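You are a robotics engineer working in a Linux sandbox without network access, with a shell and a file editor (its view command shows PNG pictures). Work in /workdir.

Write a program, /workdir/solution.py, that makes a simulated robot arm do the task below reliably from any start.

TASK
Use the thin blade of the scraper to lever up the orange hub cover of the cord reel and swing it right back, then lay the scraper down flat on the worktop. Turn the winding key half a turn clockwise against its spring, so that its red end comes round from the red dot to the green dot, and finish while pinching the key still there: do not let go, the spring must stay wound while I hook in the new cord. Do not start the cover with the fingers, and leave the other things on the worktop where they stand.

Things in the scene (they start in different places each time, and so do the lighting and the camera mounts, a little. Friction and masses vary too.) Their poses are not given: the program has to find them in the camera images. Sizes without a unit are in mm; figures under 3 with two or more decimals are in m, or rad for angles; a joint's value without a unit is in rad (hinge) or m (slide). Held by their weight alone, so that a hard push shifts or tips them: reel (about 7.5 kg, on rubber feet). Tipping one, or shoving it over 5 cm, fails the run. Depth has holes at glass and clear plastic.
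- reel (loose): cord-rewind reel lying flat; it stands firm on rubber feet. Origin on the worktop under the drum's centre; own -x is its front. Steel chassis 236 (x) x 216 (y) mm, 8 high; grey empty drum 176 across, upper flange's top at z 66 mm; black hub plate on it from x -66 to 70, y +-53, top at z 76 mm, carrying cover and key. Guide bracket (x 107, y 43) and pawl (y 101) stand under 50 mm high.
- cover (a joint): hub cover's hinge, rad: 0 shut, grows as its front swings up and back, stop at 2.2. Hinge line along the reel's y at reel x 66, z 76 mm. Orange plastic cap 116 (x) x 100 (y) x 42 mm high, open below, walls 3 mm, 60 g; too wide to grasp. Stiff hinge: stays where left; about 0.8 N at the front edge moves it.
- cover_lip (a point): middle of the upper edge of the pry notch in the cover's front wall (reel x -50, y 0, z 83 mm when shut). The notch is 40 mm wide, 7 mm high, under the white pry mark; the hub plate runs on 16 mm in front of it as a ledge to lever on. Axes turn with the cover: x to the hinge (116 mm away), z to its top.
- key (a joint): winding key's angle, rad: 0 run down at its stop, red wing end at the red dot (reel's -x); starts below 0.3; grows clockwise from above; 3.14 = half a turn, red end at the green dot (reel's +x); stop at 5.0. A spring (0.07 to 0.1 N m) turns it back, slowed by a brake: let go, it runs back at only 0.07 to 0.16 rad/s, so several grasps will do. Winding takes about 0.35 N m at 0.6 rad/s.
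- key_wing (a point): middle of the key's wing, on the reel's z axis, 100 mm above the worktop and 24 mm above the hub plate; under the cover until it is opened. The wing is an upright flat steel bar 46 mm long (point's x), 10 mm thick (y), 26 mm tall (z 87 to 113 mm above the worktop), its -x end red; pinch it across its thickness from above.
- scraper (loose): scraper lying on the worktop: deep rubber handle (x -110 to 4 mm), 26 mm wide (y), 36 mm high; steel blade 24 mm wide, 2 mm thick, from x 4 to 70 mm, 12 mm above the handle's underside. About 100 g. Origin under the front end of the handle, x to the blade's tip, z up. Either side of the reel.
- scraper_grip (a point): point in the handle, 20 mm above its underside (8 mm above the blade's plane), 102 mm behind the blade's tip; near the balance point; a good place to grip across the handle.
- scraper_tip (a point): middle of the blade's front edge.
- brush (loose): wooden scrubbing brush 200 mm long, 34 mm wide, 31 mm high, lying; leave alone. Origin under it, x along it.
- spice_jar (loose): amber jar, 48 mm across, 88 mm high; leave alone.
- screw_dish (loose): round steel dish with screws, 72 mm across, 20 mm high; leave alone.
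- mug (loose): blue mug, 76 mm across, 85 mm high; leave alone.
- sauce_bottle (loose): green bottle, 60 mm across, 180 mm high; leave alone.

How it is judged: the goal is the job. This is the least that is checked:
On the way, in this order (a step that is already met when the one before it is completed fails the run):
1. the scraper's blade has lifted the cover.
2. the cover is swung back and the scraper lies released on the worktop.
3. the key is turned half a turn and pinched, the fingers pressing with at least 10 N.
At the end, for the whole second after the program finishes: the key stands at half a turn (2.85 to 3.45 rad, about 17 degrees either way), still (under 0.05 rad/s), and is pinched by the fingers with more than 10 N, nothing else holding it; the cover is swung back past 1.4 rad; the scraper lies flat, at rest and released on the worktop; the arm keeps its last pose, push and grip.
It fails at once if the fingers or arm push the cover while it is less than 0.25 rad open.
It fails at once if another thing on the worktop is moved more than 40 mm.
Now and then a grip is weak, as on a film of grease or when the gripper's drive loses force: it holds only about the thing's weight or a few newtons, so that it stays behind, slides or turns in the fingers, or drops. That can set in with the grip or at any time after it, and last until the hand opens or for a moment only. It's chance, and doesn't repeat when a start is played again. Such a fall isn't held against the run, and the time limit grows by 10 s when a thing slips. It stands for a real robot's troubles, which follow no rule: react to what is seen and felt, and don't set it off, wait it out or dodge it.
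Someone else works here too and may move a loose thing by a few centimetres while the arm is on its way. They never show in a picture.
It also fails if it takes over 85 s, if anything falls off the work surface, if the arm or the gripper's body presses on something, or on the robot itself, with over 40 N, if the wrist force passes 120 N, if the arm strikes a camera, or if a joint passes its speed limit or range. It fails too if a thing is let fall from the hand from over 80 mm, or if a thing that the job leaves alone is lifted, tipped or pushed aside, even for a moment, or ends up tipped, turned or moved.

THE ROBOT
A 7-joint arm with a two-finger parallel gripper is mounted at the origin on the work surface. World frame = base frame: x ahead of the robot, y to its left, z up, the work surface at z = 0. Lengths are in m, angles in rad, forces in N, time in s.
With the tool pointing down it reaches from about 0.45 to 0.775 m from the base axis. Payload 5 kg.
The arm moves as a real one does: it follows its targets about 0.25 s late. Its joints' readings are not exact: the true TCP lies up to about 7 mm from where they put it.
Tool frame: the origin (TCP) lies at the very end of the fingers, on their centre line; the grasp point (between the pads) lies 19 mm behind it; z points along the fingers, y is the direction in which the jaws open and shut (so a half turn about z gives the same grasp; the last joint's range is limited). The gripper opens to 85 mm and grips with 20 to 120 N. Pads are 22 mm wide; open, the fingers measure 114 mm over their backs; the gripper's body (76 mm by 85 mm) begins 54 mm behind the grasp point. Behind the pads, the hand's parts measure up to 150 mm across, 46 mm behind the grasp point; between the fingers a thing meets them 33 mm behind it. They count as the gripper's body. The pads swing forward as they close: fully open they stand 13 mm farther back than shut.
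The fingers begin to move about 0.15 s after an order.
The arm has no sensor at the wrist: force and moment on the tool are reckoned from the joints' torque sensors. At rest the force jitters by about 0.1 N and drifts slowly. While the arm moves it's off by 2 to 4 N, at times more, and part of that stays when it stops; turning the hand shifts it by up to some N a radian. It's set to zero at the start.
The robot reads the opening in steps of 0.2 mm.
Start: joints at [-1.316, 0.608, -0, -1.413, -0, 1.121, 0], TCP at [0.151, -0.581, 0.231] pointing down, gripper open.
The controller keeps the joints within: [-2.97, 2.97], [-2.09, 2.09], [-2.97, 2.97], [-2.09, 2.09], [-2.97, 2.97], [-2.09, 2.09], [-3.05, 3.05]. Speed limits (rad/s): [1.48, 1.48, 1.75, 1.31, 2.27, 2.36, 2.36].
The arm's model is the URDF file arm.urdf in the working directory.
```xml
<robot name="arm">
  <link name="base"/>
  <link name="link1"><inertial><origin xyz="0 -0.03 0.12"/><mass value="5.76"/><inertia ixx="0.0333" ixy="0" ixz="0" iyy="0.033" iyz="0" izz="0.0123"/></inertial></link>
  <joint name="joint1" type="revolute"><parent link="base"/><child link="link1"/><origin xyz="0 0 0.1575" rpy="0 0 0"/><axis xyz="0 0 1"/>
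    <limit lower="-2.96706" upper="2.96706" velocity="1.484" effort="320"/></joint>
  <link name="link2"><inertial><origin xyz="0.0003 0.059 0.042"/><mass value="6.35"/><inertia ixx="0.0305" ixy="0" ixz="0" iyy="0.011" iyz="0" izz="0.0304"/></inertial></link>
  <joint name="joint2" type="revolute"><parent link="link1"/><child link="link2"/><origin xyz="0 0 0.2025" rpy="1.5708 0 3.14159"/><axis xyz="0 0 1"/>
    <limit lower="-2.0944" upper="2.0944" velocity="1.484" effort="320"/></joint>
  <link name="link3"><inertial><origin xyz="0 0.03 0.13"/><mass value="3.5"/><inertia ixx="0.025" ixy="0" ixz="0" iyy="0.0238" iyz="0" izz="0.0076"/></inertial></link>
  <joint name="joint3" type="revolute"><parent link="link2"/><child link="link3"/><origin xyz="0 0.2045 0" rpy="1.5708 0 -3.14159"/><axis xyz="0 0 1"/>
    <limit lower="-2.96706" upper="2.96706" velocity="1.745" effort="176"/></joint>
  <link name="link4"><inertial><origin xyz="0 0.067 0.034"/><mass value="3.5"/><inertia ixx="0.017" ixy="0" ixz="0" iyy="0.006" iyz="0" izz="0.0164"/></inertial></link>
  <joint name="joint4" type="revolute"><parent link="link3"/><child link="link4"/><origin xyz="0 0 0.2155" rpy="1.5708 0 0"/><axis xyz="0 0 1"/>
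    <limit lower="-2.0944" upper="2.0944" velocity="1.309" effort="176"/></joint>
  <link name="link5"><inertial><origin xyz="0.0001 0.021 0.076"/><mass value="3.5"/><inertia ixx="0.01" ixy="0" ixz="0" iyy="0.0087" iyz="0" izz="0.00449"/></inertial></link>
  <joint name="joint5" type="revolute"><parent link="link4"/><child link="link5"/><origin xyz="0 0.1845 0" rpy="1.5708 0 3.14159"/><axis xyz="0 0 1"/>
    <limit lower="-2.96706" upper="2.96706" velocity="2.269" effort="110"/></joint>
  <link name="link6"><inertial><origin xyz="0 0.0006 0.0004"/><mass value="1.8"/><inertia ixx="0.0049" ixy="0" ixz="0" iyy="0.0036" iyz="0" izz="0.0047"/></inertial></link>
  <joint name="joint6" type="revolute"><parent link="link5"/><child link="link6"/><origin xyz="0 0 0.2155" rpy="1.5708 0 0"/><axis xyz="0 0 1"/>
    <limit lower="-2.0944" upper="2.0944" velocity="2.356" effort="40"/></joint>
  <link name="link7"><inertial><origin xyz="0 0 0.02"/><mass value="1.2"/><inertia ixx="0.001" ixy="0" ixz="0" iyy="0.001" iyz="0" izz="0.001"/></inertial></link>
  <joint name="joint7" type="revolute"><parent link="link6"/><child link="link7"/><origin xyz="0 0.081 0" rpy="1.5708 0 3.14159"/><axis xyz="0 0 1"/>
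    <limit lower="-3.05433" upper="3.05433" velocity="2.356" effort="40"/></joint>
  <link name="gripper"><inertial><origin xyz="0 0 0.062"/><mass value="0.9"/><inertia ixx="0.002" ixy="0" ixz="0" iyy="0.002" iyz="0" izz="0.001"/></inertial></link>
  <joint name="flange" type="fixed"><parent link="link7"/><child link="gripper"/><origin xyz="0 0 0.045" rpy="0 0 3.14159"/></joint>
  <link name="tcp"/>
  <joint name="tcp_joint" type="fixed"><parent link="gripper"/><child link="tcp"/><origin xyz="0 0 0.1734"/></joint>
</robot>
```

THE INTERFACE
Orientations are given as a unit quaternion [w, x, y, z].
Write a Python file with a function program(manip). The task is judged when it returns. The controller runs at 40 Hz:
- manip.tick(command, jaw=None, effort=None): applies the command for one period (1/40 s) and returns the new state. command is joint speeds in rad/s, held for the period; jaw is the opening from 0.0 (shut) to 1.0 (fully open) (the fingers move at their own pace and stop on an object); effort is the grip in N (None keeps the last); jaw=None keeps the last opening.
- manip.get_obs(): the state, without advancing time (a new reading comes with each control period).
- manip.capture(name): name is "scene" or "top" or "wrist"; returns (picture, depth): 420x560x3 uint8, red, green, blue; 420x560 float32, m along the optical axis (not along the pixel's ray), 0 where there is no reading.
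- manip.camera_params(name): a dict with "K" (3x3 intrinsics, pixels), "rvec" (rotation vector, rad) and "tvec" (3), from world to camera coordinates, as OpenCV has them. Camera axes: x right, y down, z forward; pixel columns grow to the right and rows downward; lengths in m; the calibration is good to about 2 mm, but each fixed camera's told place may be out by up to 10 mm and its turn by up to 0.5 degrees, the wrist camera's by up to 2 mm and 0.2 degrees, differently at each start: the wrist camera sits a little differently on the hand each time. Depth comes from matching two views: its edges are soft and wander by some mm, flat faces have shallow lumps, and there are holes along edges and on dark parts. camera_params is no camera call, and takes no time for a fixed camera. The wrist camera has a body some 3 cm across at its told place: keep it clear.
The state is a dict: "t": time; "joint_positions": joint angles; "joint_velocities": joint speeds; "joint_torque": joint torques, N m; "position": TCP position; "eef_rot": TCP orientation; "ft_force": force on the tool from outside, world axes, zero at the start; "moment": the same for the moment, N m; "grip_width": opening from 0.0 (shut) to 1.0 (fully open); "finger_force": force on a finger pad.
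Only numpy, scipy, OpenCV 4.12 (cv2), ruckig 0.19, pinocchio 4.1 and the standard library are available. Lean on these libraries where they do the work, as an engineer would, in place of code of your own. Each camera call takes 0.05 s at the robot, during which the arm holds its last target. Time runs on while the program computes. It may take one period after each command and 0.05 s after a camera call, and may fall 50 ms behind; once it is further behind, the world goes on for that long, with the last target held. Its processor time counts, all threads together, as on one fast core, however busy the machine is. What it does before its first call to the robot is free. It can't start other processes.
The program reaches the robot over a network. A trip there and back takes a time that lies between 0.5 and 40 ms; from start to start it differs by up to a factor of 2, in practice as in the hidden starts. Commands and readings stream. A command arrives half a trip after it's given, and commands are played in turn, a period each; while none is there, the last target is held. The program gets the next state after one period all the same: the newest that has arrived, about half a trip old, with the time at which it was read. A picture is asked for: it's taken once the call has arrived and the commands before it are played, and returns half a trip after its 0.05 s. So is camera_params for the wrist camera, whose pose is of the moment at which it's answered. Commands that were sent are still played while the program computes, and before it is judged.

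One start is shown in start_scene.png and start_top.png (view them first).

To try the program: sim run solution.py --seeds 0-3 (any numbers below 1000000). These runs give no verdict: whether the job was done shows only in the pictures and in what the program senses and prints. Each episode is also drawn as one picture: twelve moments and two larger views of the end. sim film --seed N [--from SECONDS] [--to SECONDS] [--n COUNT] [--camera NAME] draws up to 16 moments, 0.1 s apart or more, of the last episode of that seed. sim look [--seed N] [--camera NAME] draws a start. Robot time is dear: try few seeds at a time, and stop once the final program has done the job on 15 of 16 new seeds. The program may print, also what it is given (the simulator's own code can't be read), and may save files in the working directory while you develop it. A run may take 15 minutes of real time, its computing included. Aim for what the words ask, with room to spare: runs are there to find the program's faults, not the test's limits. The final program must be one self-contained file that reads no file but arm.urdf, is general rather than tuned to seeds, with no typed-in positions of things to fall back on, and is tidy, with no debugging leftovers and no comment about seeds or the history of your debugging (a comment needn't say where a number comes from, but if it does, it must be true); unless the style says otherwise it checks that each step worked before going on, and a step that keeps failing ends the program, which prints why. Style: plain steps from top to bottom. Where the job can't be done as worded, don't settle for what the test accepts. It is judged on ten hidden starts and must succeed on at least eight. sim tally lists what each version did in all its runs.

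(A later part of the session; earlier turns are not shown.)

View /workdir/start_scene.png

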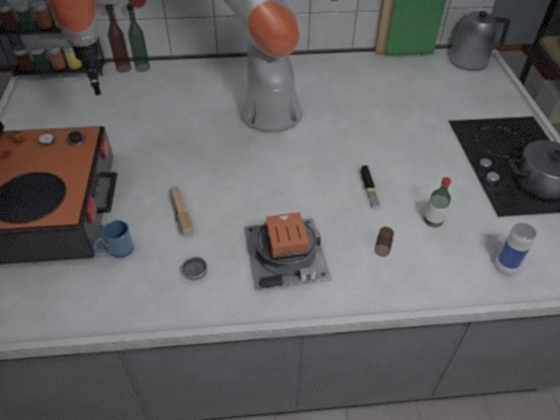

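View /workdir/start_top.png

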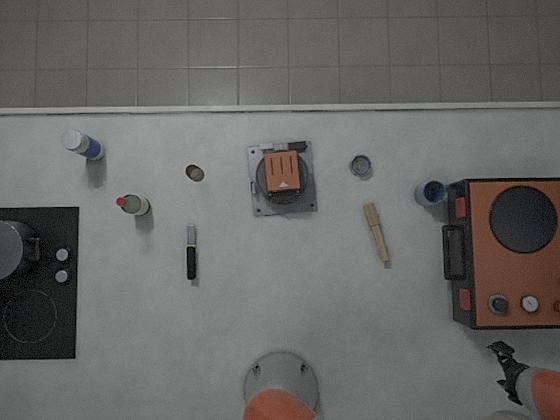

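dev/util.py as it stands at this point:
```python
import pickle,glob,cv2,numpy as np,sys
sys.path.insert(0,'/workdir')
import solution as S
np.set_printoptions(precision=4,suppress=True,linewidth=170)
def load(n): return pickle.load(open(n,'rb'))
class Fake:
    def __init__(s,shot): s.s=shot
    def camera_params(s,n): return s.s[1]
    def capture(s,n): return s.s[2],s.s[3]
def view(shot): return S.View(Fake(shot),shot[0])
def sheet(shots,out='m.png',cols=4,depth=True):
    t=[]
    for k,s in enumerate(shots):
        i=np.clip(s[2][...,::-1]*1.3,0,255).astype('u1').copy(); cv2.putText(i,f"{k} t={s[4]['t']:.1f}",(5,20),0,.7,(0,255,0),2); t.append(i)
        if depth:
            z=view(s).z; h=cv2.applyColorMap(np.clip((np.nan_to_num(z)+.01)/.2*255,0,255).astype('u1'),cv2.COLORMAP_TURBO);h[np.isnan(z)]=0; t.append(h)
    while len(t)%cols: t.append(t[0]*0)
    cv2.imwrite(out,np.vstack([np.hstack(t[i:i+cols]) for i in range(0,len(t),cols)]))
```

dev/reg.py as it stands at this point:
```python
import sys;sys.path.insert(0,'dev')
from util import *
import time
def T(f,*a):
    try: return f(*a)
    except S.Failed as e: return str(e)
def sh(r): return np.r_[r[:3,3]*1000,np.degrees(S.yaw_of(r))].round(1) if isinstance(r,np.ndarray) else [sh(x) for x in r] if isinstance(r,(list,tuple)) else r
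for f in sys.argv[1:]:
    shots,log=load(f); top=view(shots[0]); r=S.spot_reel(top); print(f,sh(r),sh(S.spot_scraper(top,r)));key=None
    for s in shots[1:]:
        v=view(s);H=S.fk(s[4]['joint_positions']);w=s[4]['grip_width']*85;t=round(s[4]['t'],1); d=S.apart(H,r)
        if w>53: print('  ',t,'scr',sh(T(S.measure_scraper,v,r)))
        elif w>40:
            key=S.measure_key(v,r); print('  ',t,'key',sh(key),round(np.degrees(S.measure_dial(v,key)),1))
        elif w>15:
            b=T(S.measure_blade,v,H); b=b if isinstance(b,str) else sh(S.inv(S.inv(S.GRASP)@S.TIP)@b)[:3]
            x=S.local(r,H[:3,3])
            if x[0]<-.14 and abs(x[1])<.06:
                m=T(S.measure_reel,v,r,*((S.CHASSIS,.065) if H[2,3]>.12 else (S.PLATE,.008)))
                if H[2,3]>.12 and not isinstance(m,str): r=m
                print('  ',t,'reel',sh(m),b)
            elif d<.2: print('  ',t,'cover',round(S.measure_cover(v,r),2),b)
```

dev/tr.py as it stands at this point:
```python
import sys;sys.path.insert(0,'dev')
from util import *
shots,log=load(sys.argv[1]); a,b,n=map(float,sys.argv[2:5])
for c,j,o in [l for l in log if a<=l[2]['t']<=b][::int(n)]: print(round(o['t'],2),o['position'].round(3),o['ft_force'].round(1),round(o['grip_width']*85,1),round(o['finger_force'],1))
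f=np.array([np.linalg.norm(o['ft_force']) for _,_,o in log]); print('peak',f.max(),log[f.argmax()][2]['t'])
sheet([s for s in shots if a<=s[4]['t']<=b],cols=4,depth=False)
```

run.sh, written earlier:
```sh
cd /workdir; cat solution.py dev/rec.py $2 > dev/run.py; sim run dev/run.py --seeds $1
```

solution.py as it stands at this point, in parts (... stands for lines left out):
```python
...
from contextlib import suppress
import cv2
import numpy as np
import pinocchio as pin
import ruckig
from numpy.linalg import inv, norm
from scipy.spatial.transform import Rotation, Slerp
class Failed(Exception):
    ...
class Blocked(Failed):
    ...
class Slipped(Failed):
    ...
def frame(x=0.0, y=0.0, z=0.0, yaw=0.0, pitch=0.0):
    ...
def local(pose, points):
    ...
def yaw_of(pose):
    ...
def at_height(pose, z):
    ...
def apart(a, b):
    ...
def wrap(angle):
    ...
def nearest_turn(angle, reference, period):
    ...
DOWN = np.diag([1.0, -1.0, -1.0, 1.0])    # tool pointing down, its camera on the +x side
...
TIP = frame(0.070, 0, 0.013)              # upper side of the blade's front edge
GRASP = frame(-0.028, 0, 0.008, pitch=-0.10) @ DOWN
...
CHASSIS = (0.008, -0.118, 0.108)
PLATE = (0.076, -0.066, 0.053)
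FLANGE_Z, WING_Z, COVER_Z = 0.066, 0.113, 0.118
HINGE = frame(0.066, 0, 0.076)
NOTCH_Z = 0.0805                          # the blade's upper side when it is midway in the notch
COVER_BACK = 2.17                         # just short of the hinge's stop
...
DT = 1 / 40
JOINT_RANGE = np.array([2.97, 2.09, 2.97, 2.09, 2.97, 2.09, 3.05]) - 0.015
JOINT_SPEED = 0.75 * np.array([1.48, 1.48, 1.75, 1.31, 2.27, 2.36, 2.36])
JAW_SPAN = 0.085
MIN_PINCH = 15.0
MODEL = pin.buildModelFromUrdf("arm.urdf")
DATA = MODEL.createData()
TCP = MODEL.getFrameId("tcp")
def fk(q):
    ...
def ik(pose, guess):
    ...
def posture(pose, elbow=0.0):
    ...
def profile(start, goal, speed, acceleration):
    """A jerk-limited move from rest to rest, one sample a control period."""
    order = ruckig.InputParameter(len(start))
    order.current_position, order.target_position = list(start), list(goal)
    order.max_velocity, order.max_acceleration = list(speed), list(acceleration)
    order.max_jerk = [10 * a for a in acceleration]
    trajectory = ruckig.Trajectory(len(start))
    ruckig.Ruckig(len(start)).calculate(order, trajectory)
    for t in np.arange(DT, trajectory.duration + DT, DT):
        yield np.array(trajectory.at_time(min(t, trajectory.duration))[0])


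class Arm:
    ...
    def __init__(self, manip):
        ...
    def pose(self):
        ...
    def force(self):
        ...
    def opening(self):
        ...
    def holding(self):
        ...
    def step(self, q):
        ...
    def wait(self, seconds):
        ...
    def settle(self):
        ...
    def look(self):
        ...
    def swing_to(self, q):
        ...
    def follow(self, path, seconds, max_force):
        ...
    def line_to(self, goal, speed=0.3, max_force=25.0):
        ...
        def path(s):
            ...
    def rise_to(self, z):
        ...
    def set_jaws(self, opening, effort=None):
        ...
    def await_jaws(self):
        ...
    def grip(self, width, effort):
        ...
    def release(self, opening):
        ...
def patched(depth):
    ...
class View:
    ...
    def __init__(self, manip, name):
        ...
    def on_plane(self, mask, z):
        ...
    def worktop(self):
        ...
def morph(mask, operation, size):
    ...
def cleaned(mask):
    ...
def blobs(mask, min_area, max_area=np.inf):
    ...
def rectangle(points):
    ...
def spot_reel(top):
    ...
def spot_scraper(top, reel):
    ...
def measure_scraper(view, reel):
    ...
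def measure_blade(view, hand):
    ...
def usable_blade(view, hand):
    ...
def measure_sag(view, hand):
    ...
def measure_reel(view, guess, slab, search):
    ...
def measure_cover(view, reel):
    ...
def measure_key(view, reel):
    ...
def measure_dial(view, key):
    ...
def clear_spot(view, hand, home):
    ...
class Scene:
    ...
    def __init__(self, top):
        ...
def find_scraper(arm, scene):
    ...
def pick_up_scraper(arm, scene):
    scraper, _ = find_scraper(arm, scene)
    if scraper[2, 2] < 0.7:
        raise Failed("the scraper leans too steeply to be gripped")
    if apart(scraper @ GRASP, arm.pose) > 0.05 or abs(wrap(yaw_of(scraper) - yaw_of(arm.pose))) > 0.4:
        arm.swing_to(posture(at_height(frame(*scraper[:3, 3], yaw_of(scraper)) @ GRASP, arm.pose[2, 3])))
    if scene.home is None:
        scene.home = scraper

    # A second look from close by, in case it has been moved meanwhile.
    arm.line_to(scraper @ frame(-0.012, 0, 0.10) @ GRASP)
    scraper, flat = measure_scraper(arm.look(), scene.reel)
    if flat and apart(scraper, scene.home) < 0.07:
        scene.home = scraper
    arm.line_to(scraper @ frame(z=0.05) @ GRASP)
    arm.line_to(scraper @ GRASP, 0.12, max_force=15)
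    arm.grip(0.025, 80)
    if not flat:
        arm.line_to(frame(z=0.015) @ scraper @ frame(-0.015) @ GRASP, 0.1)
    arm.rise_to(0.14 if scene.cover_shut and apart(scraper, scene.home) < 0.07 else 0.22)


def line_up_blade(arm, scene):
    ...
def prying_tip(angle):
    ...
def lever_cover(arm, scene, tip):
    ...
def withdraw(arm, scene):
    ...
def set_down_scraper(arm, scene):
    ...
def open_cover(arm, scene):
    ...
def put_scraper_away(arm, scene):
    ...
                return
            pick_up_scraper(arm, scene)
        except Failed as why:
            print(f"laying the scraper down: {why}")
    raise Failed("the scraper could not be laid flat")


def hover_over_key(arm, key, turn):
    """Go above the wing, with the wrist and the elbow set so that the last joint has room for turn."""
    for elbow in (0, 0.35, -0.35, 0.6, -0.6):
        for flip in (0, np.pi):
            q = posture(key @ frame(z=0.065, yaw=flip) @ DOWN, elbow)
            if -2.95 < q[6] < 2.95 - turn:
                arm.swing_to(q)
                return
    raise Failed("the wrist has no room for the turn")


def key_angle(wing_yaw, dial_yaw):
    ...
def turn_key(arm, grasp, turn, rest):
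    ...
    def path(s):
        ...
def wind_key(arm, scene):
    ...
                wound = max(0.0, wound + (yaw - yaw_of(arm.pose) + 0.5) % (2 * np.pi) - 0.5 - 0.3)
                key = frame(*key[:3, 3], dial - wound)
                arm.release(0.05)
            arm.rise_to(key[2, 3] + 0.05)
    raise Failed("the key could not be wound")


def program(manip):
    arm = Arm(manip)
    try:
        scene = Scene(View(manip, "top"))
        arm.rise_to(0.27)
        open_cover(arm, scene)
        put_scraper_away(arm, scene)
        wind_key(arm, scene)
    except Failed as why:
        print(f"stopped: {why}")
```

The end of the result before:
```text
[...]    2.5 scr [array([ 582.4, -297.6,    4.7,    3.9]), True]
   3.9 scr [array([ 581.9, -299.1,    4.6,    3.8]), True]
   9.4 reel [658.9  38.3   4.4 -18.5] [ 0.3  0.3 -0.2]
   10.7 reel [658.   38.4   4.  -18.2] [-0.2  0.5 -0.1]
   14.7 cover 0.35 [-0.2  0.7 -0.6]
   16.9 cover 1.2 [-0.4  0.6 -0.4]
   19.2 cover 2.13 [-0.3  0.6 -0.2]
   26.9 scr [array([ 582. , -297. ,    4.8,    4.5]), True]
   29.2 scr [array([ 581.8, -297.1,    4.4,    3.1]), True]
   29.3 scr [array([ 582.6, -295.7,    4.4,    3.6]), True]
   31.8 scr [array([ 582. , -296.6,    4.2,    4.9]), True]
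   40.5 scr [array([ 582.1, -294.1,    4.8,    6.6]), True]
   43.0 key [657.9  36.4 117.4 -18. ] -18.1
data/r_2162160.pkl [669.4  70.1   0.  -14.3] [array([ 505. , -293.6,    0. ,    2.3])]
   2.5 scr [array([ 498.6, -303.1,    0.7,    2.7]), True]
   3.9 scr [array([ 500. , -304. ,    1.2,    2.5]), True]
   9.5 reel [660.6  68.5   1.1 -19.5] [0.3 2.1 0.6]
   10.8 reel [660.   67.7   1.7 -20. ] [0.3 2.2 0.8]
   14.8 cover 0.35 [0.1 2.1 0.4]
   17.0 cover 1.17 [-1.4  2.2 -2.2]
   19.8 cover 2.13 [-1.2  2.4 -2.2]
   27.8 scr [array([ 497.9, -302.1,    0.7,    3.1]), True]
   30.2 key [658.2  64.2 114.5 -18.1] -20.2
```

```bash
cd /workdir; cat > dev/ev.py <<'E'
import sys;sys.path.insert(0,'dev')
from util import *
for f in sys.argv[1:]:
    shots,log=load(f); print(f)
    t0=None;last=-9
    for k,(c,j,o) in enumerate(log[1:],1):
        if j==0: t0=o['t']
        elif j is not None: t0=None
        if t0 and o['t']-t0>0.9 and abs(o['finger_force']-log[k-1][2]['finger_force'])>0.6 and o['t']-last>.5:
            last=o['t'];w=log[k-2:k+6]
            print('  t',round(o['t'],2),'since grip',round(o['t']-t0,2),o['position'].round(3),[round(x[2]['finger_force'],1) for x in w],'dF',[round(float(np.linalg.norm(x[2]['ft_force']-w[0][2]['ft_force'])),1) for x in w])
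E
python dev/ev.py data/r_*
```

```text
data/r_2152640.pkl
data/r_2158311.pkl
data/r_2158317.pkl
data/r_2158411.pkl
  t 22.47 since grip 8.83 [0.554 0.093 0.137] [78.5, 78.6, 79.4, 81.7, 90.5, 82.5, 82.1, 81.8] dF [0.0, 0.7, 1.7, 1.4, 7.5, 2.7, 2.8, 2.3]
  t 31.6 since grip 1.23 [0.495 0.372 0.012] [81.9, 81.9, 83.1, 84.0, 84.5, 85.0, 85.3, 85.7] dF [0.0, 0.2, 10.8, 17.8, 22.5, 26.1, 29.4, 32.0]
data/r_2158633.pkl
  t 15.66 since grip 8.85 [0.597 0.073 0.14 ] [78.6, 79.1, 81.2, 83.2, 82.4, 81.8, 81.7, 81.7] dF [0.0, 0.4, 2.0, 3.9, 1.7, 1.4, 1.6, 1.9]
  t 22.29 since grip 1.12 [0.48  0.356 0.015] [81.6, 81.6, 84.0, 85.6, 86.6, 87.5, 88.0, 88.6] dF [0.0, 0.4, 19.2, 32.4, 41.1, 48.3, 53.3, 58.2]
data/r_2161362.pkl
data/r_2161375.pkl
  t 13.41 since grip 7.56 [ 0.562 -0.052  0.086] [78.7, 79.2, 81.0, 88.4, 85.0, 83.8, 83.6, 83.6] dF [0.0, 0.7, 1.3, 6.0, 1.5, 1.4, 1.5, 1.7]
data/r_2161376.pkl
data/r_2161606.pkl
  t 9.91 since grip 3.05 [0.492 0.099 0.145] [78.4, 78.4, 41.5, 18.8, 13.3, 11.8, 78.5, 78.5] dF [0.0, 0.3, 0.2, 0.2, 0.4, 0.4, 0.5, 0.4]
  t 29.74 since grip 9.4 [0.555 0.093 0.139] [78.5, 78.9, 80.0, 83.6, 81.6, 81.5, 81.4, 81.4] dF [0.0, 0.5, 0.9, 2.8, 1.8, 1.1, 1.3, 1.4]
data/r_2161918.pkl
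data/r_2161938.pkl
  t 17.27 since grip 10.43 [0.607 0.004 0.167] [78.6, 78.8, 81.3, 84.6, 87.7, 86.6, 86.4, 86.4] dF [0.0, 0.4, 0.7, 2.7, 1.7, 1.1, 1.0, 0.9]
data/r_2162109.pkl
data/r_2162160.pkl
  t 15.96 since grip 10.2 [0.595 0.089 0.161] [78.5, 78.6, 79.4, 81.5, 86.2, 82.1, 81.1, 81.1] dF [0.0, 0.3, 1.0, 2.4, 7.2, 2.2, 1.2, 1.2]
```

```bash
cd /workdir; mkdir -p old; mv data/r_* old/; for e in 45 115; do cat > dev/x.py <<E
put_scraper_away=lambda a,s:None
wind_key=lambda a,s:None
_g=Arm.grip
Arm.grip=lambda self,w,e:_g(self,w,$e)
E
for s in 12-13 16-16 19-19; do bash dev/run.sh $s dev/x.py | grep -v drawn; done; python dev/ev.py data/r_*; python dev/reg.py data/r_* | grep cover;  mv data/r_* old/; done
```

```text
seed 12: ran (21.1 s, 0.11 s of it while the program computed)
  peaks (forces smoothed over 0.04 s; joint_speed as a share of its limit): {'wrist_N': 5.62, 'joint_speed': 0.75}
  printed:
    the cover is back at 2.13 rad
    saved data/r_2163530.pkl t 19.8
seed 13: ran (21.17 s, 0.06 s of it while the program computed)
  peaks (forces smoothed over 0.04 s; joint_speed as a share of its limit): {'wrist_N': 5.78, 'joint_speed': 0.75}; upsets: ['scraper was moved 32 mm at 2.6 s']
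  printed:
    the cover is back at 2.13 rad
    saved data/r_2163528.pkl t 19.875
2 run
seed 16: ran (21.82 s, 0.06 s of it while the program computed)
  peaks (forces smoothed over 0.04 s; joint_speed as a share of its limit): {'wrist_N': 8.07, 'joint_speed': 0.75}; upsets: ['scraper was moved 20 mm at 2.6 s']
  printed:
    the cover is back at 2.13 rad
    saved data/r_2163819.pkl t 20.525
1 run
seed 19: ran (20.54 s, 0.05 s of it while the program computed)
  peaks (forces smoothed over 0.04 s; joint_speed as a share of its limit): {'wrist_N': 7.73, 'joint_speed': 0.7}
  printed:
    the cover is back at 2.13 rad
    saved data/r_2164116.pkl t 19.2417
1 run
data/r_2163528.pkl
data/r_2163530.pkl
data/r_2163819.pkl
data/r_2164116.pkl
   15.3 cover 0.35 [-1.2 -0.4 -0.6]
   17.5 cover 1.2 [-1.3 -0.2 -0.4]
   19.9 cover 2.13 [-1.  -0.2 -0.4]
   15.3 cover 0.35 [-0.6  1.2 -0.1]
   17.5 cover 1.19 [-1.1  1.2  0.1]
   19.8 cover 2.13 [-0.7  1.2  0.2]
   16.0 cover 0.35 [-0.7  1.6 -1.3]
   18.2 cover 1.2 [-0.8  1.5 -1. ]
   20.5 cover 2.13 [-0.8  1.4 -1. ]
   14.8 cover 0.35 [-0.8  2.   0.5]
   16.9 cover 1.19 [-0.8  2.   0.7]
   19.2 cover 2.12 [-0.5  1.9  0.8]
seed 12: ran (21.25 s, 0.18 s of it while the program computed)
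  peaks (forces smoothed over 0.04 s; joint_speed as a share of its limit): {'wrist_N': 15.18, 'joint_speed': 0.75}
  printed:
    the cover is back at 2.13 rad
    saved data/r_2164480.pkl t 19.95
seed 13: ran (21.35 s, 0.11 s of it while the program computed)
  peaks (forces smoothed over 0.04 s; joint_speed as a share of its limit): {'wrist_N': 16.71, 'joint_speed': 0.75}; upsets: ['scraper was moved 32 mm at 2.6 s']
  printed:
    the cover is back at 2.13 rad
    saved data/r_2164466.pkl t 20.05
2 run
seed 16: ran (22.01 s, 0.12 s of it while the program computed)
  peaks (forces smoothed over 0.04 s; joint_speed as a share of its limit): {'wrist_N': 21.52, 'joint_speed': 0.75}; upsets: ['scraper was moved 20 mm at 2.6 s']
  printed:
    the cover is back at 2.13 rad
    saved data/r_2164786.pkl t 20.7083
1 run
seed 19: ran (20.67 s, 0.06 s of it while the program computed)
  peaks (forces smoothed over 0.04 s; joint_speed as a share of its limit): {'wrist_N': 19.71, 'joint_speed': 0.7}
  printed:
    the cover is back at 2.13 rad
    saved data/r_2165067.pkl t 19.375
1 run
data/r_2164466.pkl
data/r_2164480.pkl
data/r_2164786.pkl
data/r_2165067.pkl
   15.5 cover 0.35 [-1.  -0.3 -0.9]
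   17.7 cover 1.19 [-1.1 -0.4 -0.8]
   20.1 cover 2.13 [-0.9 -0.2 -0.6]
   15.5 cover 0.35 [-0.5  1.  -0.3]
   17.6 cover 1.19 [-0.6  1.1 -0.1]
   19.9 cover 2.12 [-0.2  1.  -0. ]
   16.2 cover 0.35 [-0.9  1.5 -1.5]
   18.4 cover 1.21 [-1.1  1.6 -1.4]
   20.7 cover 2.14 [-0.6  1.4 -1.3]
   14.9 cover 0.35 [-0.3  1.9  0.3]
   17.1 cover 1.19 [-0.1  2.   0.6]
   19.4 cover 2.12 [-0.6  2.   0.6]
```

```bash
cd /workdir; python - <<'E'
s=open('solution.py').read()
def rep(a,b):
    global s
    assert s.count(a)==1,a
    s=s.replace(a,b)
def between(a,b,new):
    global s
    i=s.index(a); j=s.index(b,i); s=s[:i]+new+s[j:]
rep("arm.grip(0.025, 80)","arm.grip(0.025, effort=45)")
rep("    trajectory = ruckig.Trajectory","    order.synchronization = ruckig.Synchronization.Phase\n    trajectory = ruckig.Trajectory")
between("def hover_over_key","def program",'''def look_at_key(arm, scene):
    """The wing's pose, and how far the key is wound, clockwise from above."""
    view = arm.look()
    key = measure_key(view, scene.reel)
    wound = wrap(measure_dial(view, key) - yaw_of(key) - np.pi / 2) + np.pi / 2
    return key, wound


def hover_over_key(arm, key, wound):
    """Go above the wing, with the wrist and the elbow set so that one grasp can finish the turn."""
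    for elbow in (arm.target[2], 0.4, -0.4, 0.7, -0.7):
        options = [posture(key @ frame(z=0.075, yaw=flip) @ DOWN, elbow) for flip in (0, np.pi)]
        options = [q for q in options if q[6] - wound > -2.92 and q[6] + np.pi - wound < 2.92]
        if options:
            arm.swing_to(options[0])
            return
    raise Failed("the wrist has no room for the turn")


def pinch_and_turn(arm, scene, key, wound):
    run_back = min(wound, 0.25)                       # the spring turns it while the hand comes down
    yaw = nearest_turn(yaw_of(key) + run_back, yaw_of(arm.pose), np.pi)
    grasp = frame(*key[:3, 3], yaw) @ frame(0, scene.camera_bias, -0.023)
    arm.line_to(grasp @ frame(z=0.035) @ DOWN, 0.2)
    arm.line_to(grasp @ DOWN, 0.08, max_force=12)
    arm.settle()
    unloaded = arm.force
    arm.grip(0.009, effort=60)
    turn, shift = np.pi - wound + run_back, np.zeros(2)

    def path(s):
        """Clockwise about the key's axis, giving way to sideways force above 4 N."""
        load = (arm.force - unloaded)[:2]
        shift[:] += 1.5e-4 * DT * load * (1 - 4 / max(norm(load), 4))
        return frame(*shift) @ grasp @ frame(yaw=-s * turn) @ DOWN

    arm.follow(path, max(abs(turn) / 0.7, 0.3), max_force=40)

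    # The wing lies flat between the pads, so it points as the hand does.
    pinched = at_height(arm.pose @ frame(y=scene.camera_bias) @ DOWN, key[2, 3])
    error = nearest_turn(measure_dial(arm.look(), pinched) - yaw_of(pinched), 0, np.pi)
    if abs(error) > 0.15:
        raise Failed(f"the key stands {error:.2f} rad off the green dot")
    arm.wait(0.3)
    print(f"the key is held at {np.pi + error:.2f} rad with {arm.state['finger_force']:.0f} N")


def wind_key(arm, scene):
    key, wound = scene.reel @ frame(z=WING_Z), 0.0
    arm.set_jaws(0.05)
    for _ in range(4):
        try:
            hover_over_key(arm, key, wound)
            key, wound = look_at_key(arm, scene)
            pinch_and_turn(arm, scene, key, wound)
            return
        except Failed as why:
            print(f"winding the key: {why}")
            arm.release(0.05)
            arm.rise_to(key[2, 3] + 0.075)
            with suppress(Failed):
                key, wound = look_at_key(arm, scene)
    raise Failed("the key could not be wound")


''')
open('solution.py','w').write(s)
E
python - <<'E'
import sys;sys.path.insert(0,'dev')
from util import *
rng=np.random.default_rng(0)
class A:
    def swing_to(s,q): s.path=[S.fk(x) for x in S.profile(s.target,q,S.JOINT_SPEED,2.5*S.JOINT_SPEED)]; s.q=q
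lo=[];el=[];fail=0;mq=[]
for i in range(300):
    reel=S.frame(rng.uniform(.61,.73),rng.uniform(-.1,.1),0,rng.uniform(-.45,.45)); home=S.frame(rng.uniform(.44,.6),rng.choice([-1,1])*rng.uniform(.26,.39),0,rng.uniform(-.45,.45))
    a=A(); a.target=S.posture(S.at_height(home@S.GRASP,.2))
    try: S.hover_over_key(a,reel@S.frame(z=.113),0)
    except S.Failed as e: fail+=1; print(e); continue
    lo.append(min(p[2,3] for p in a.path)); el.append(a.q[2])
    tip=S.inv(S.GRASP)@S.TIP
    try:
        qs=[S.posture(reel@t@S.inv(tip)) for t in [S.frame(-.062,0,.097),S.frame(-.06,0,.145)]+[S.prying_tip(x) for x in(0,.15,.4,2.17)]]+[S.posture(home@S.GRASP),S.posture(home@S.frame(-.012,0,.1)@S.GRASP),S.posture(S.at_height(reel@S.frame(-.16)@S.frame(pitch=-.24)@S.DOWN,.19))]
        mq.append([q[3] for q in qs])
    except S.Failed as e: print(e,reel[:3,3])
print(fail,np.min(lo),np.unique(np.round(el,1),return_counts=True)); print(np.min(mq,0),np.max(mq,0),(np.array(mq)<-2.075).mean(0))
E
cat > dev/inj.py <<'E'
_tick=_Rec.tick
def _inj(s,c,jaw=None,effort=None):
    o=s.m.get_obs(); s.n=getattr(s,'n',None)
    if s.n is None and TRIG(o,s): s.n=0; print('inject at',o['t'],o['position'])
    if s.n is not None:
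        s.n+=1
        if s.n==1: jaw=OPEN; 
        if s.n==14 and jaw is None: jaw=0.0
    r=dict(_tick(s,c,jaw,effort))
    if s.n is not None and s.n<HIDE: r['finger_force']=45; r['grip_width']=s.w
    elif s.n is None: s.w=r['grip_width']
    return r
_Rec.tick=_inj
E
mk(){ (echo "TRIG=lambda o,s: $1"; echo "OPEN=$2; HIDE=$3"; cat dev/inj.py) > dev/x.py; }
H="o['finger_force']>30"
mk "$H and o['t']>7 and abs(o['position'][1])<0.2" 0.4 14; bash dev/run.sh 20-20 dev/x.py
mk "$H and o['t']>13 and o['position'][2]>0.105 and len(s.shots)==5" 0.4 14; bash dev/run.sh 21-21 dev/x.py
mk "$H and o['t']>16 and o['position'][2]<0.175 and len(s.shots)==7" 0.4 14; bash dev/run.sh 22-22 dev/x.py
mk "$H and o['t']>35.5 and o['grip_width']<.2" 0.14 0; bash dev/run.sh 23-23 dev/x.py
```

```text
0 0.17559511056826696 (array([-0.7, -0.4,  0. ,  0.4,  0.7]), array([  2,  42, 159,  66,  31]))
[-2.0564 -2.0334 -1.9866 -2.0939 -2.0627 -1.2452 -1.9354 -1.9728 -2.1232] [-1.5858 -1.5654 -1.5231 -1.6186 -1.5914 -0.4846 -1.242  -1.267  -1.6435] [0.     0.     0.     0.0067 0.     0.     0.     0.     0.05  ]
seed 20: ran (20.35 s)
  peaks (forces smoothed over 0.04 s; joint_speed as a share of its limit): {'wrist_N': 7.24, 'joint_speed': 0.7}; upsets: ['scraper was moved 26 mm at 1.6 s']
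  printed:
    opening the cover: the scraper is nowhere to be seen the right way up
    inject at 8.1083 [ 0.4767 -0.1927  0.1424]
    opening the cover: the grip gave way: 0 N, 34.0 mm open
    opening the cover: the scraper is nowhere to be seen the right way up
    opening the cover: the scraper is nowhere to be seen the right way up
    stopped: the cover could not be opened
    saved data/r_2166066.pkl t 19.05
seed 20 drawn, picture: /workdir/pics/film_23_20.png
1 run
seed 21: ran (29.05 s, 0.1 s of it while the program computed)
  peaks (forces smoothed over 0.04 s; joint_speed as a share of its limit): {'wrist_N': 7.66, 'joint_speed': 0.71}
  printed:
    inject at 14.0167 [0.568  0.0596 0.1054]
    opening the cover: the grip gave way: 0 N, 34.0 mm open
    opening the cover: a joint would leave its range at [ 0.25  0.43  0.   -2.08 -0.84  0.3   1.28]
    opening the cover: a joint would leave its range at [ 0.25  0.43  0.   -2.09 -0.86  0.29  1.28]
    opening the cover: a joint would leave its range at [ 0.26  0.43  0.   -2.09 -0.87  0.3   1.3 ]
    stopped: the cover could not be opened
    saved data/r_2166427.pkl t 27.75
seed 21 drawn, picture: /workdir/pics/film_24_21.png
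1 run
seed 22: ran (32.94 s, 0.16 s of it while the program computed)
  peaks (forces smoothed over 0.04 s; joint_speed as a share of its limit): {'wrist_N': 6.88, 'joint_speed': 0.69}
  printed:
    inject at 17.8917 [ 0.6766 -0.033   0.175 ]
    opening the cover: the grip gave way: 0 N, 34.0 mm open
    opening the cover: the scraper is nowhere to be seen the right way up
    opening the cover: the scraper is nowhere to be seen the right way up
    opening the cover: the scraper is nowhere to be seen the right way up
    stopped: the cover could not be opened
    saved data/r_2166846.pkl t 31.5833
seed 22 drawn, picture: /workdir/pics/film_25_22.png
1 run
seed 23: ran (38.25 s, 0.23 s of it while the program computed)
  peaks (forces smoothed over 0.04 s; joint_speed as a share of its limit): {'wrist_N': 74.09, 'joint_speed': 0.75}; upsets: ['scraper was moved 27 mm at 2.6 s']
  printed:
    the cover is back at 2.13 rad
    the scraper lies flat on the worktop
    inject at 35.525 [0.6786 0.0268 0.0948]
    winding the key: the grip gave way: 0 N, 10.9 mm open
    stopped: something is in the way at [0.679 0.026 0.096]
    saved data/r_2167307.pkl t 36.95
seed 23 drawn, picture: /workdir/pics/film_26_23.png
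1 run
```

```bash
cd /workdir; python - <<'E'
import sys;sys.path.insert(0,'dev')
from util import *
a,_=load('data/r_2166066.pkl');b,_=load('data/r_2166427.pkl');c,_=load('data/r_2166846.pkl')
print(len(a),len(b),len(c))
sheet(a[:2]+a[4:8]+b[5:8]+c[7:10],cols=6)
E
python dev/tr.py data/r_2167307.pkl 35.3 37 1 2>/dev/null
```

View /workdir/m.png

```text
10 8 16
35.3 [0.679 0.027 0.095] [-5. -3.  3.] 8.6 59.7
35.33 [0.679 0.027 0.095] [-4.4 -2.8  2.7] 8.6 59.6
35.35 [0.679 0.027 0.095] [-4.3 -2.4  2.8] 8.6 59.6
35.38 [0.679 0.027 0.095] [-4.2 -1.9  2.1] 8.6 59.6
35.4 [0.679 0.027 0.095] [-3.8 -2.1  1.6] 8.6 59.6
35.42 [0.679 0.027 0.095] [-4.  -1.6  1. ] 8.6 59.6
35.45 [0.679 0.027 0.095] [-4.  -1.6  0.4] 8.6 59.6
35.48 [0.679 0.027 0.095] [-3.9 -1.  -0.3] 8.6 59.6
35.5 [0.679 0.027 0.095] [-3.8 -0.8 -0.5] 8.6 59.6
35.52 [0.679 0.027 0.095] [-3.  -1.  -0.4] 8.6 59.5
35.55 [0.679 0.027 0.095] [-2.9 -1.  -0.2] 8.6 59.5
35.58 [0.679 0.027 0.095] [-2.7 -0.8  0.1] 8.6 59.5
35.6 [0.679 0.027 0.095] [-2.4 -0.4 -0.7] 8.6 59.5
35.62 [0.679 0.027 0.095] [-2.4  0.  -1.3] 8.6 59.5
35.65 [0.679 0.027 0.095] [-2.1 -0.6 -1.6] 8.6 59.5
35.67 [0.679 0.027 0.095] [-2.  -0.5 -2.1] 8.6 59.4
35.7 [0.679 0.027 0.095] [-8.2 -1.7 -2.9] 10.9 0.1
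35.73 [0.678 0.027 0.095] [-8.9 -2.2 -1.9] 11.6 0.3
35.75 [0.678 0.027 0.095] [-6.2  0.  -0.8] 11.8 1.6
35.77 [0.678 0.027 0.095] [-5.1  1.4 -1.3] 12.0 2.1
35.8 [0.678 0.027 0.095] [-4.2  2.1 -1.9] 12.0 2.6
35.83 [0.679 0.027 0.095] [-3.5  2.3 -2. ] 12.0 3.9
35.85 [0.679 0.027 0.095] [-3.9  1.5 -1.7] 12.0 7.0
35.88 [0.678 0.027 0.095] [-8.1 -2.  -1.5] 14.4 0.0
35.9 [0.678 0.027 0.095] [-7.9 -2.3 -2. ] 17.9 0.0
35.92 [0.678 0.027 0.095] [-7.9 -2.5 -1.7] 21.5 0.0
35.95 [0.678 0.027 0.095] [-7.9 -2.1 -1.6] 25.1 0.0
35.98 [0.678 0.027 0.095] [-7.6 -2.2 -1.9] 28.9 0.0
36.0 [0.678 0.027 0.095] [-7.6 -1.9 -2.2] 32.7 0.0
36.02 [0.678 0.027 0.095] [-7.3 -2.  -2.5] 31.6 0.0
36.05 [0.678 0.027 0.095] [-7.4 -2.  -2.2] 28.3 0.0
36.08 [0.678 0.027 0.095] [-7.2 -1.9 -2.5] 24.8 0.0
36.1 [0.678 0.027 0.095] [-7.1 -2.1 -2.5] 21.0 0.0
36.12 [0.678 0.027 0.095] [-7.  -2.3 -2.4] 17.4 0.0
36.15 [0.678 0.027 0.095] [ 8.1  0.4 -2. ] 13.8 10.3
36.17 [0.679 0.027 0.095] [-1.6 -0.9 -0.6] 11.0 55.3
36.2 [0.679 0.027 0.095] [-0.9 -1.4 -2.8] 10.3 51.8
36.23 [0.679 0.027 0.095] [ 1.8 -7.5 -4.8] 9.7 54.7
36.25 [0.679 0.027 0.095] [ 0.9 -3.1 -4.3] 9.4 54.3
36.27 [0.679 0.026 0.095] [ 2.4 -8.8 -5.3] 8.9 56.3
36.3 [0.679 0.026 0.095] [ 1.9 -5.4 -4.6] 8.8 56.3
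36.33 [0.679 0.026 0.095] [ 2.  -5.8 -4.5] 8.8 56.4
36.35 [0.679 0.026 0.095] [ 1.9 -5.9 -4.6] 8.8 56.4
36.38 [0.679 0.026 0.095] [ 1.9 -5.9 -4.4] 8.8 56.4
36.4 [0.679 0.026 0.095] [ 1.9 -5.9 -4.5] 8.8 56.4
36.42 [0.679 0.026 0.095] [ 1.9 -6.  -4.4] 8.8 56.5
36.45 [0.679 0.026 0.095] [ 2.  -5.9 -4.5] 8.8 56.5
36.48 [0.679 0.026 0.095] [ 2.  -5.9 -4.8] 8.8 56.4
36.5 [0.679 0.026 0.095] [ 2.1 -5.7 -5.9] 8.8 56.4
36.52 [0.679 0.026 0.095] [ 3.7 -9.7 -8.4] 8.6 57.3
36.55 [0.679 0.026 0.095] [  4.3  -7.  -13.7] 8.6 57.3
36.58 [0.679 0.026 0.095] [  6.8  -7.5 -22.9] 8.6 57.2
36.6 [0.679 0.026 0.095] [ 10.5  -7.6 -37. ] 8.6 56.9
36.62 [0.679 0.026 0.096] [ 10.4  -5.7 -54.9] 8.5 56.6
36.65 [0.678 0.026 0.096] [  2.4  -2.4 -73.3] 8.5 56.2
36.67 [0.677 0.026 0.097] [ -7.   -1.6 -84.4] 8.3 56.5
36.7 [0.676 0.026 0.097] [ -6.7  -2.8 -82.9] 8.3 56.8
36.73 [0.676 0.026 0.099] [-11.1  -3.3 -75. ] 8.3 57.6
36.75 [0.675 0.026 0.1  ] [-10.4  -2.  -74.5] 8.3 57.8
36.77 [0.675 0.027 0.102] [-11.1  -0.8 -72. ] 8.3 58.4
36.8 [0.675 0.027 0.103] [-11.8  -1.3 -73.4] 8.3 58.0
36.83 [0.675 0.027 0.103] [-10.9  -0.3 -70.1] 8.3 58.6
36.85 [0.676 0.027 0.104] [ -9.8  -1.  -69.8] 8.3 58.5
36.88 [0.676 0.027 0.104] [ -7.8  -1.5 -70.2] 8.3 58.3
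36.9 [0.676 0.027 0.103] [ -6.   -2.3 -70.8] 8.3 57.9
36.92 [0.676 0.026 0.103] [ -3.6  -3.4 -72.5] 8.3 57.6
36.95 [0.676 0.026 0.102] [ -2.3  -4.  -73.6] 8.3 57.4
peak 84.67707286634142 36.675
```

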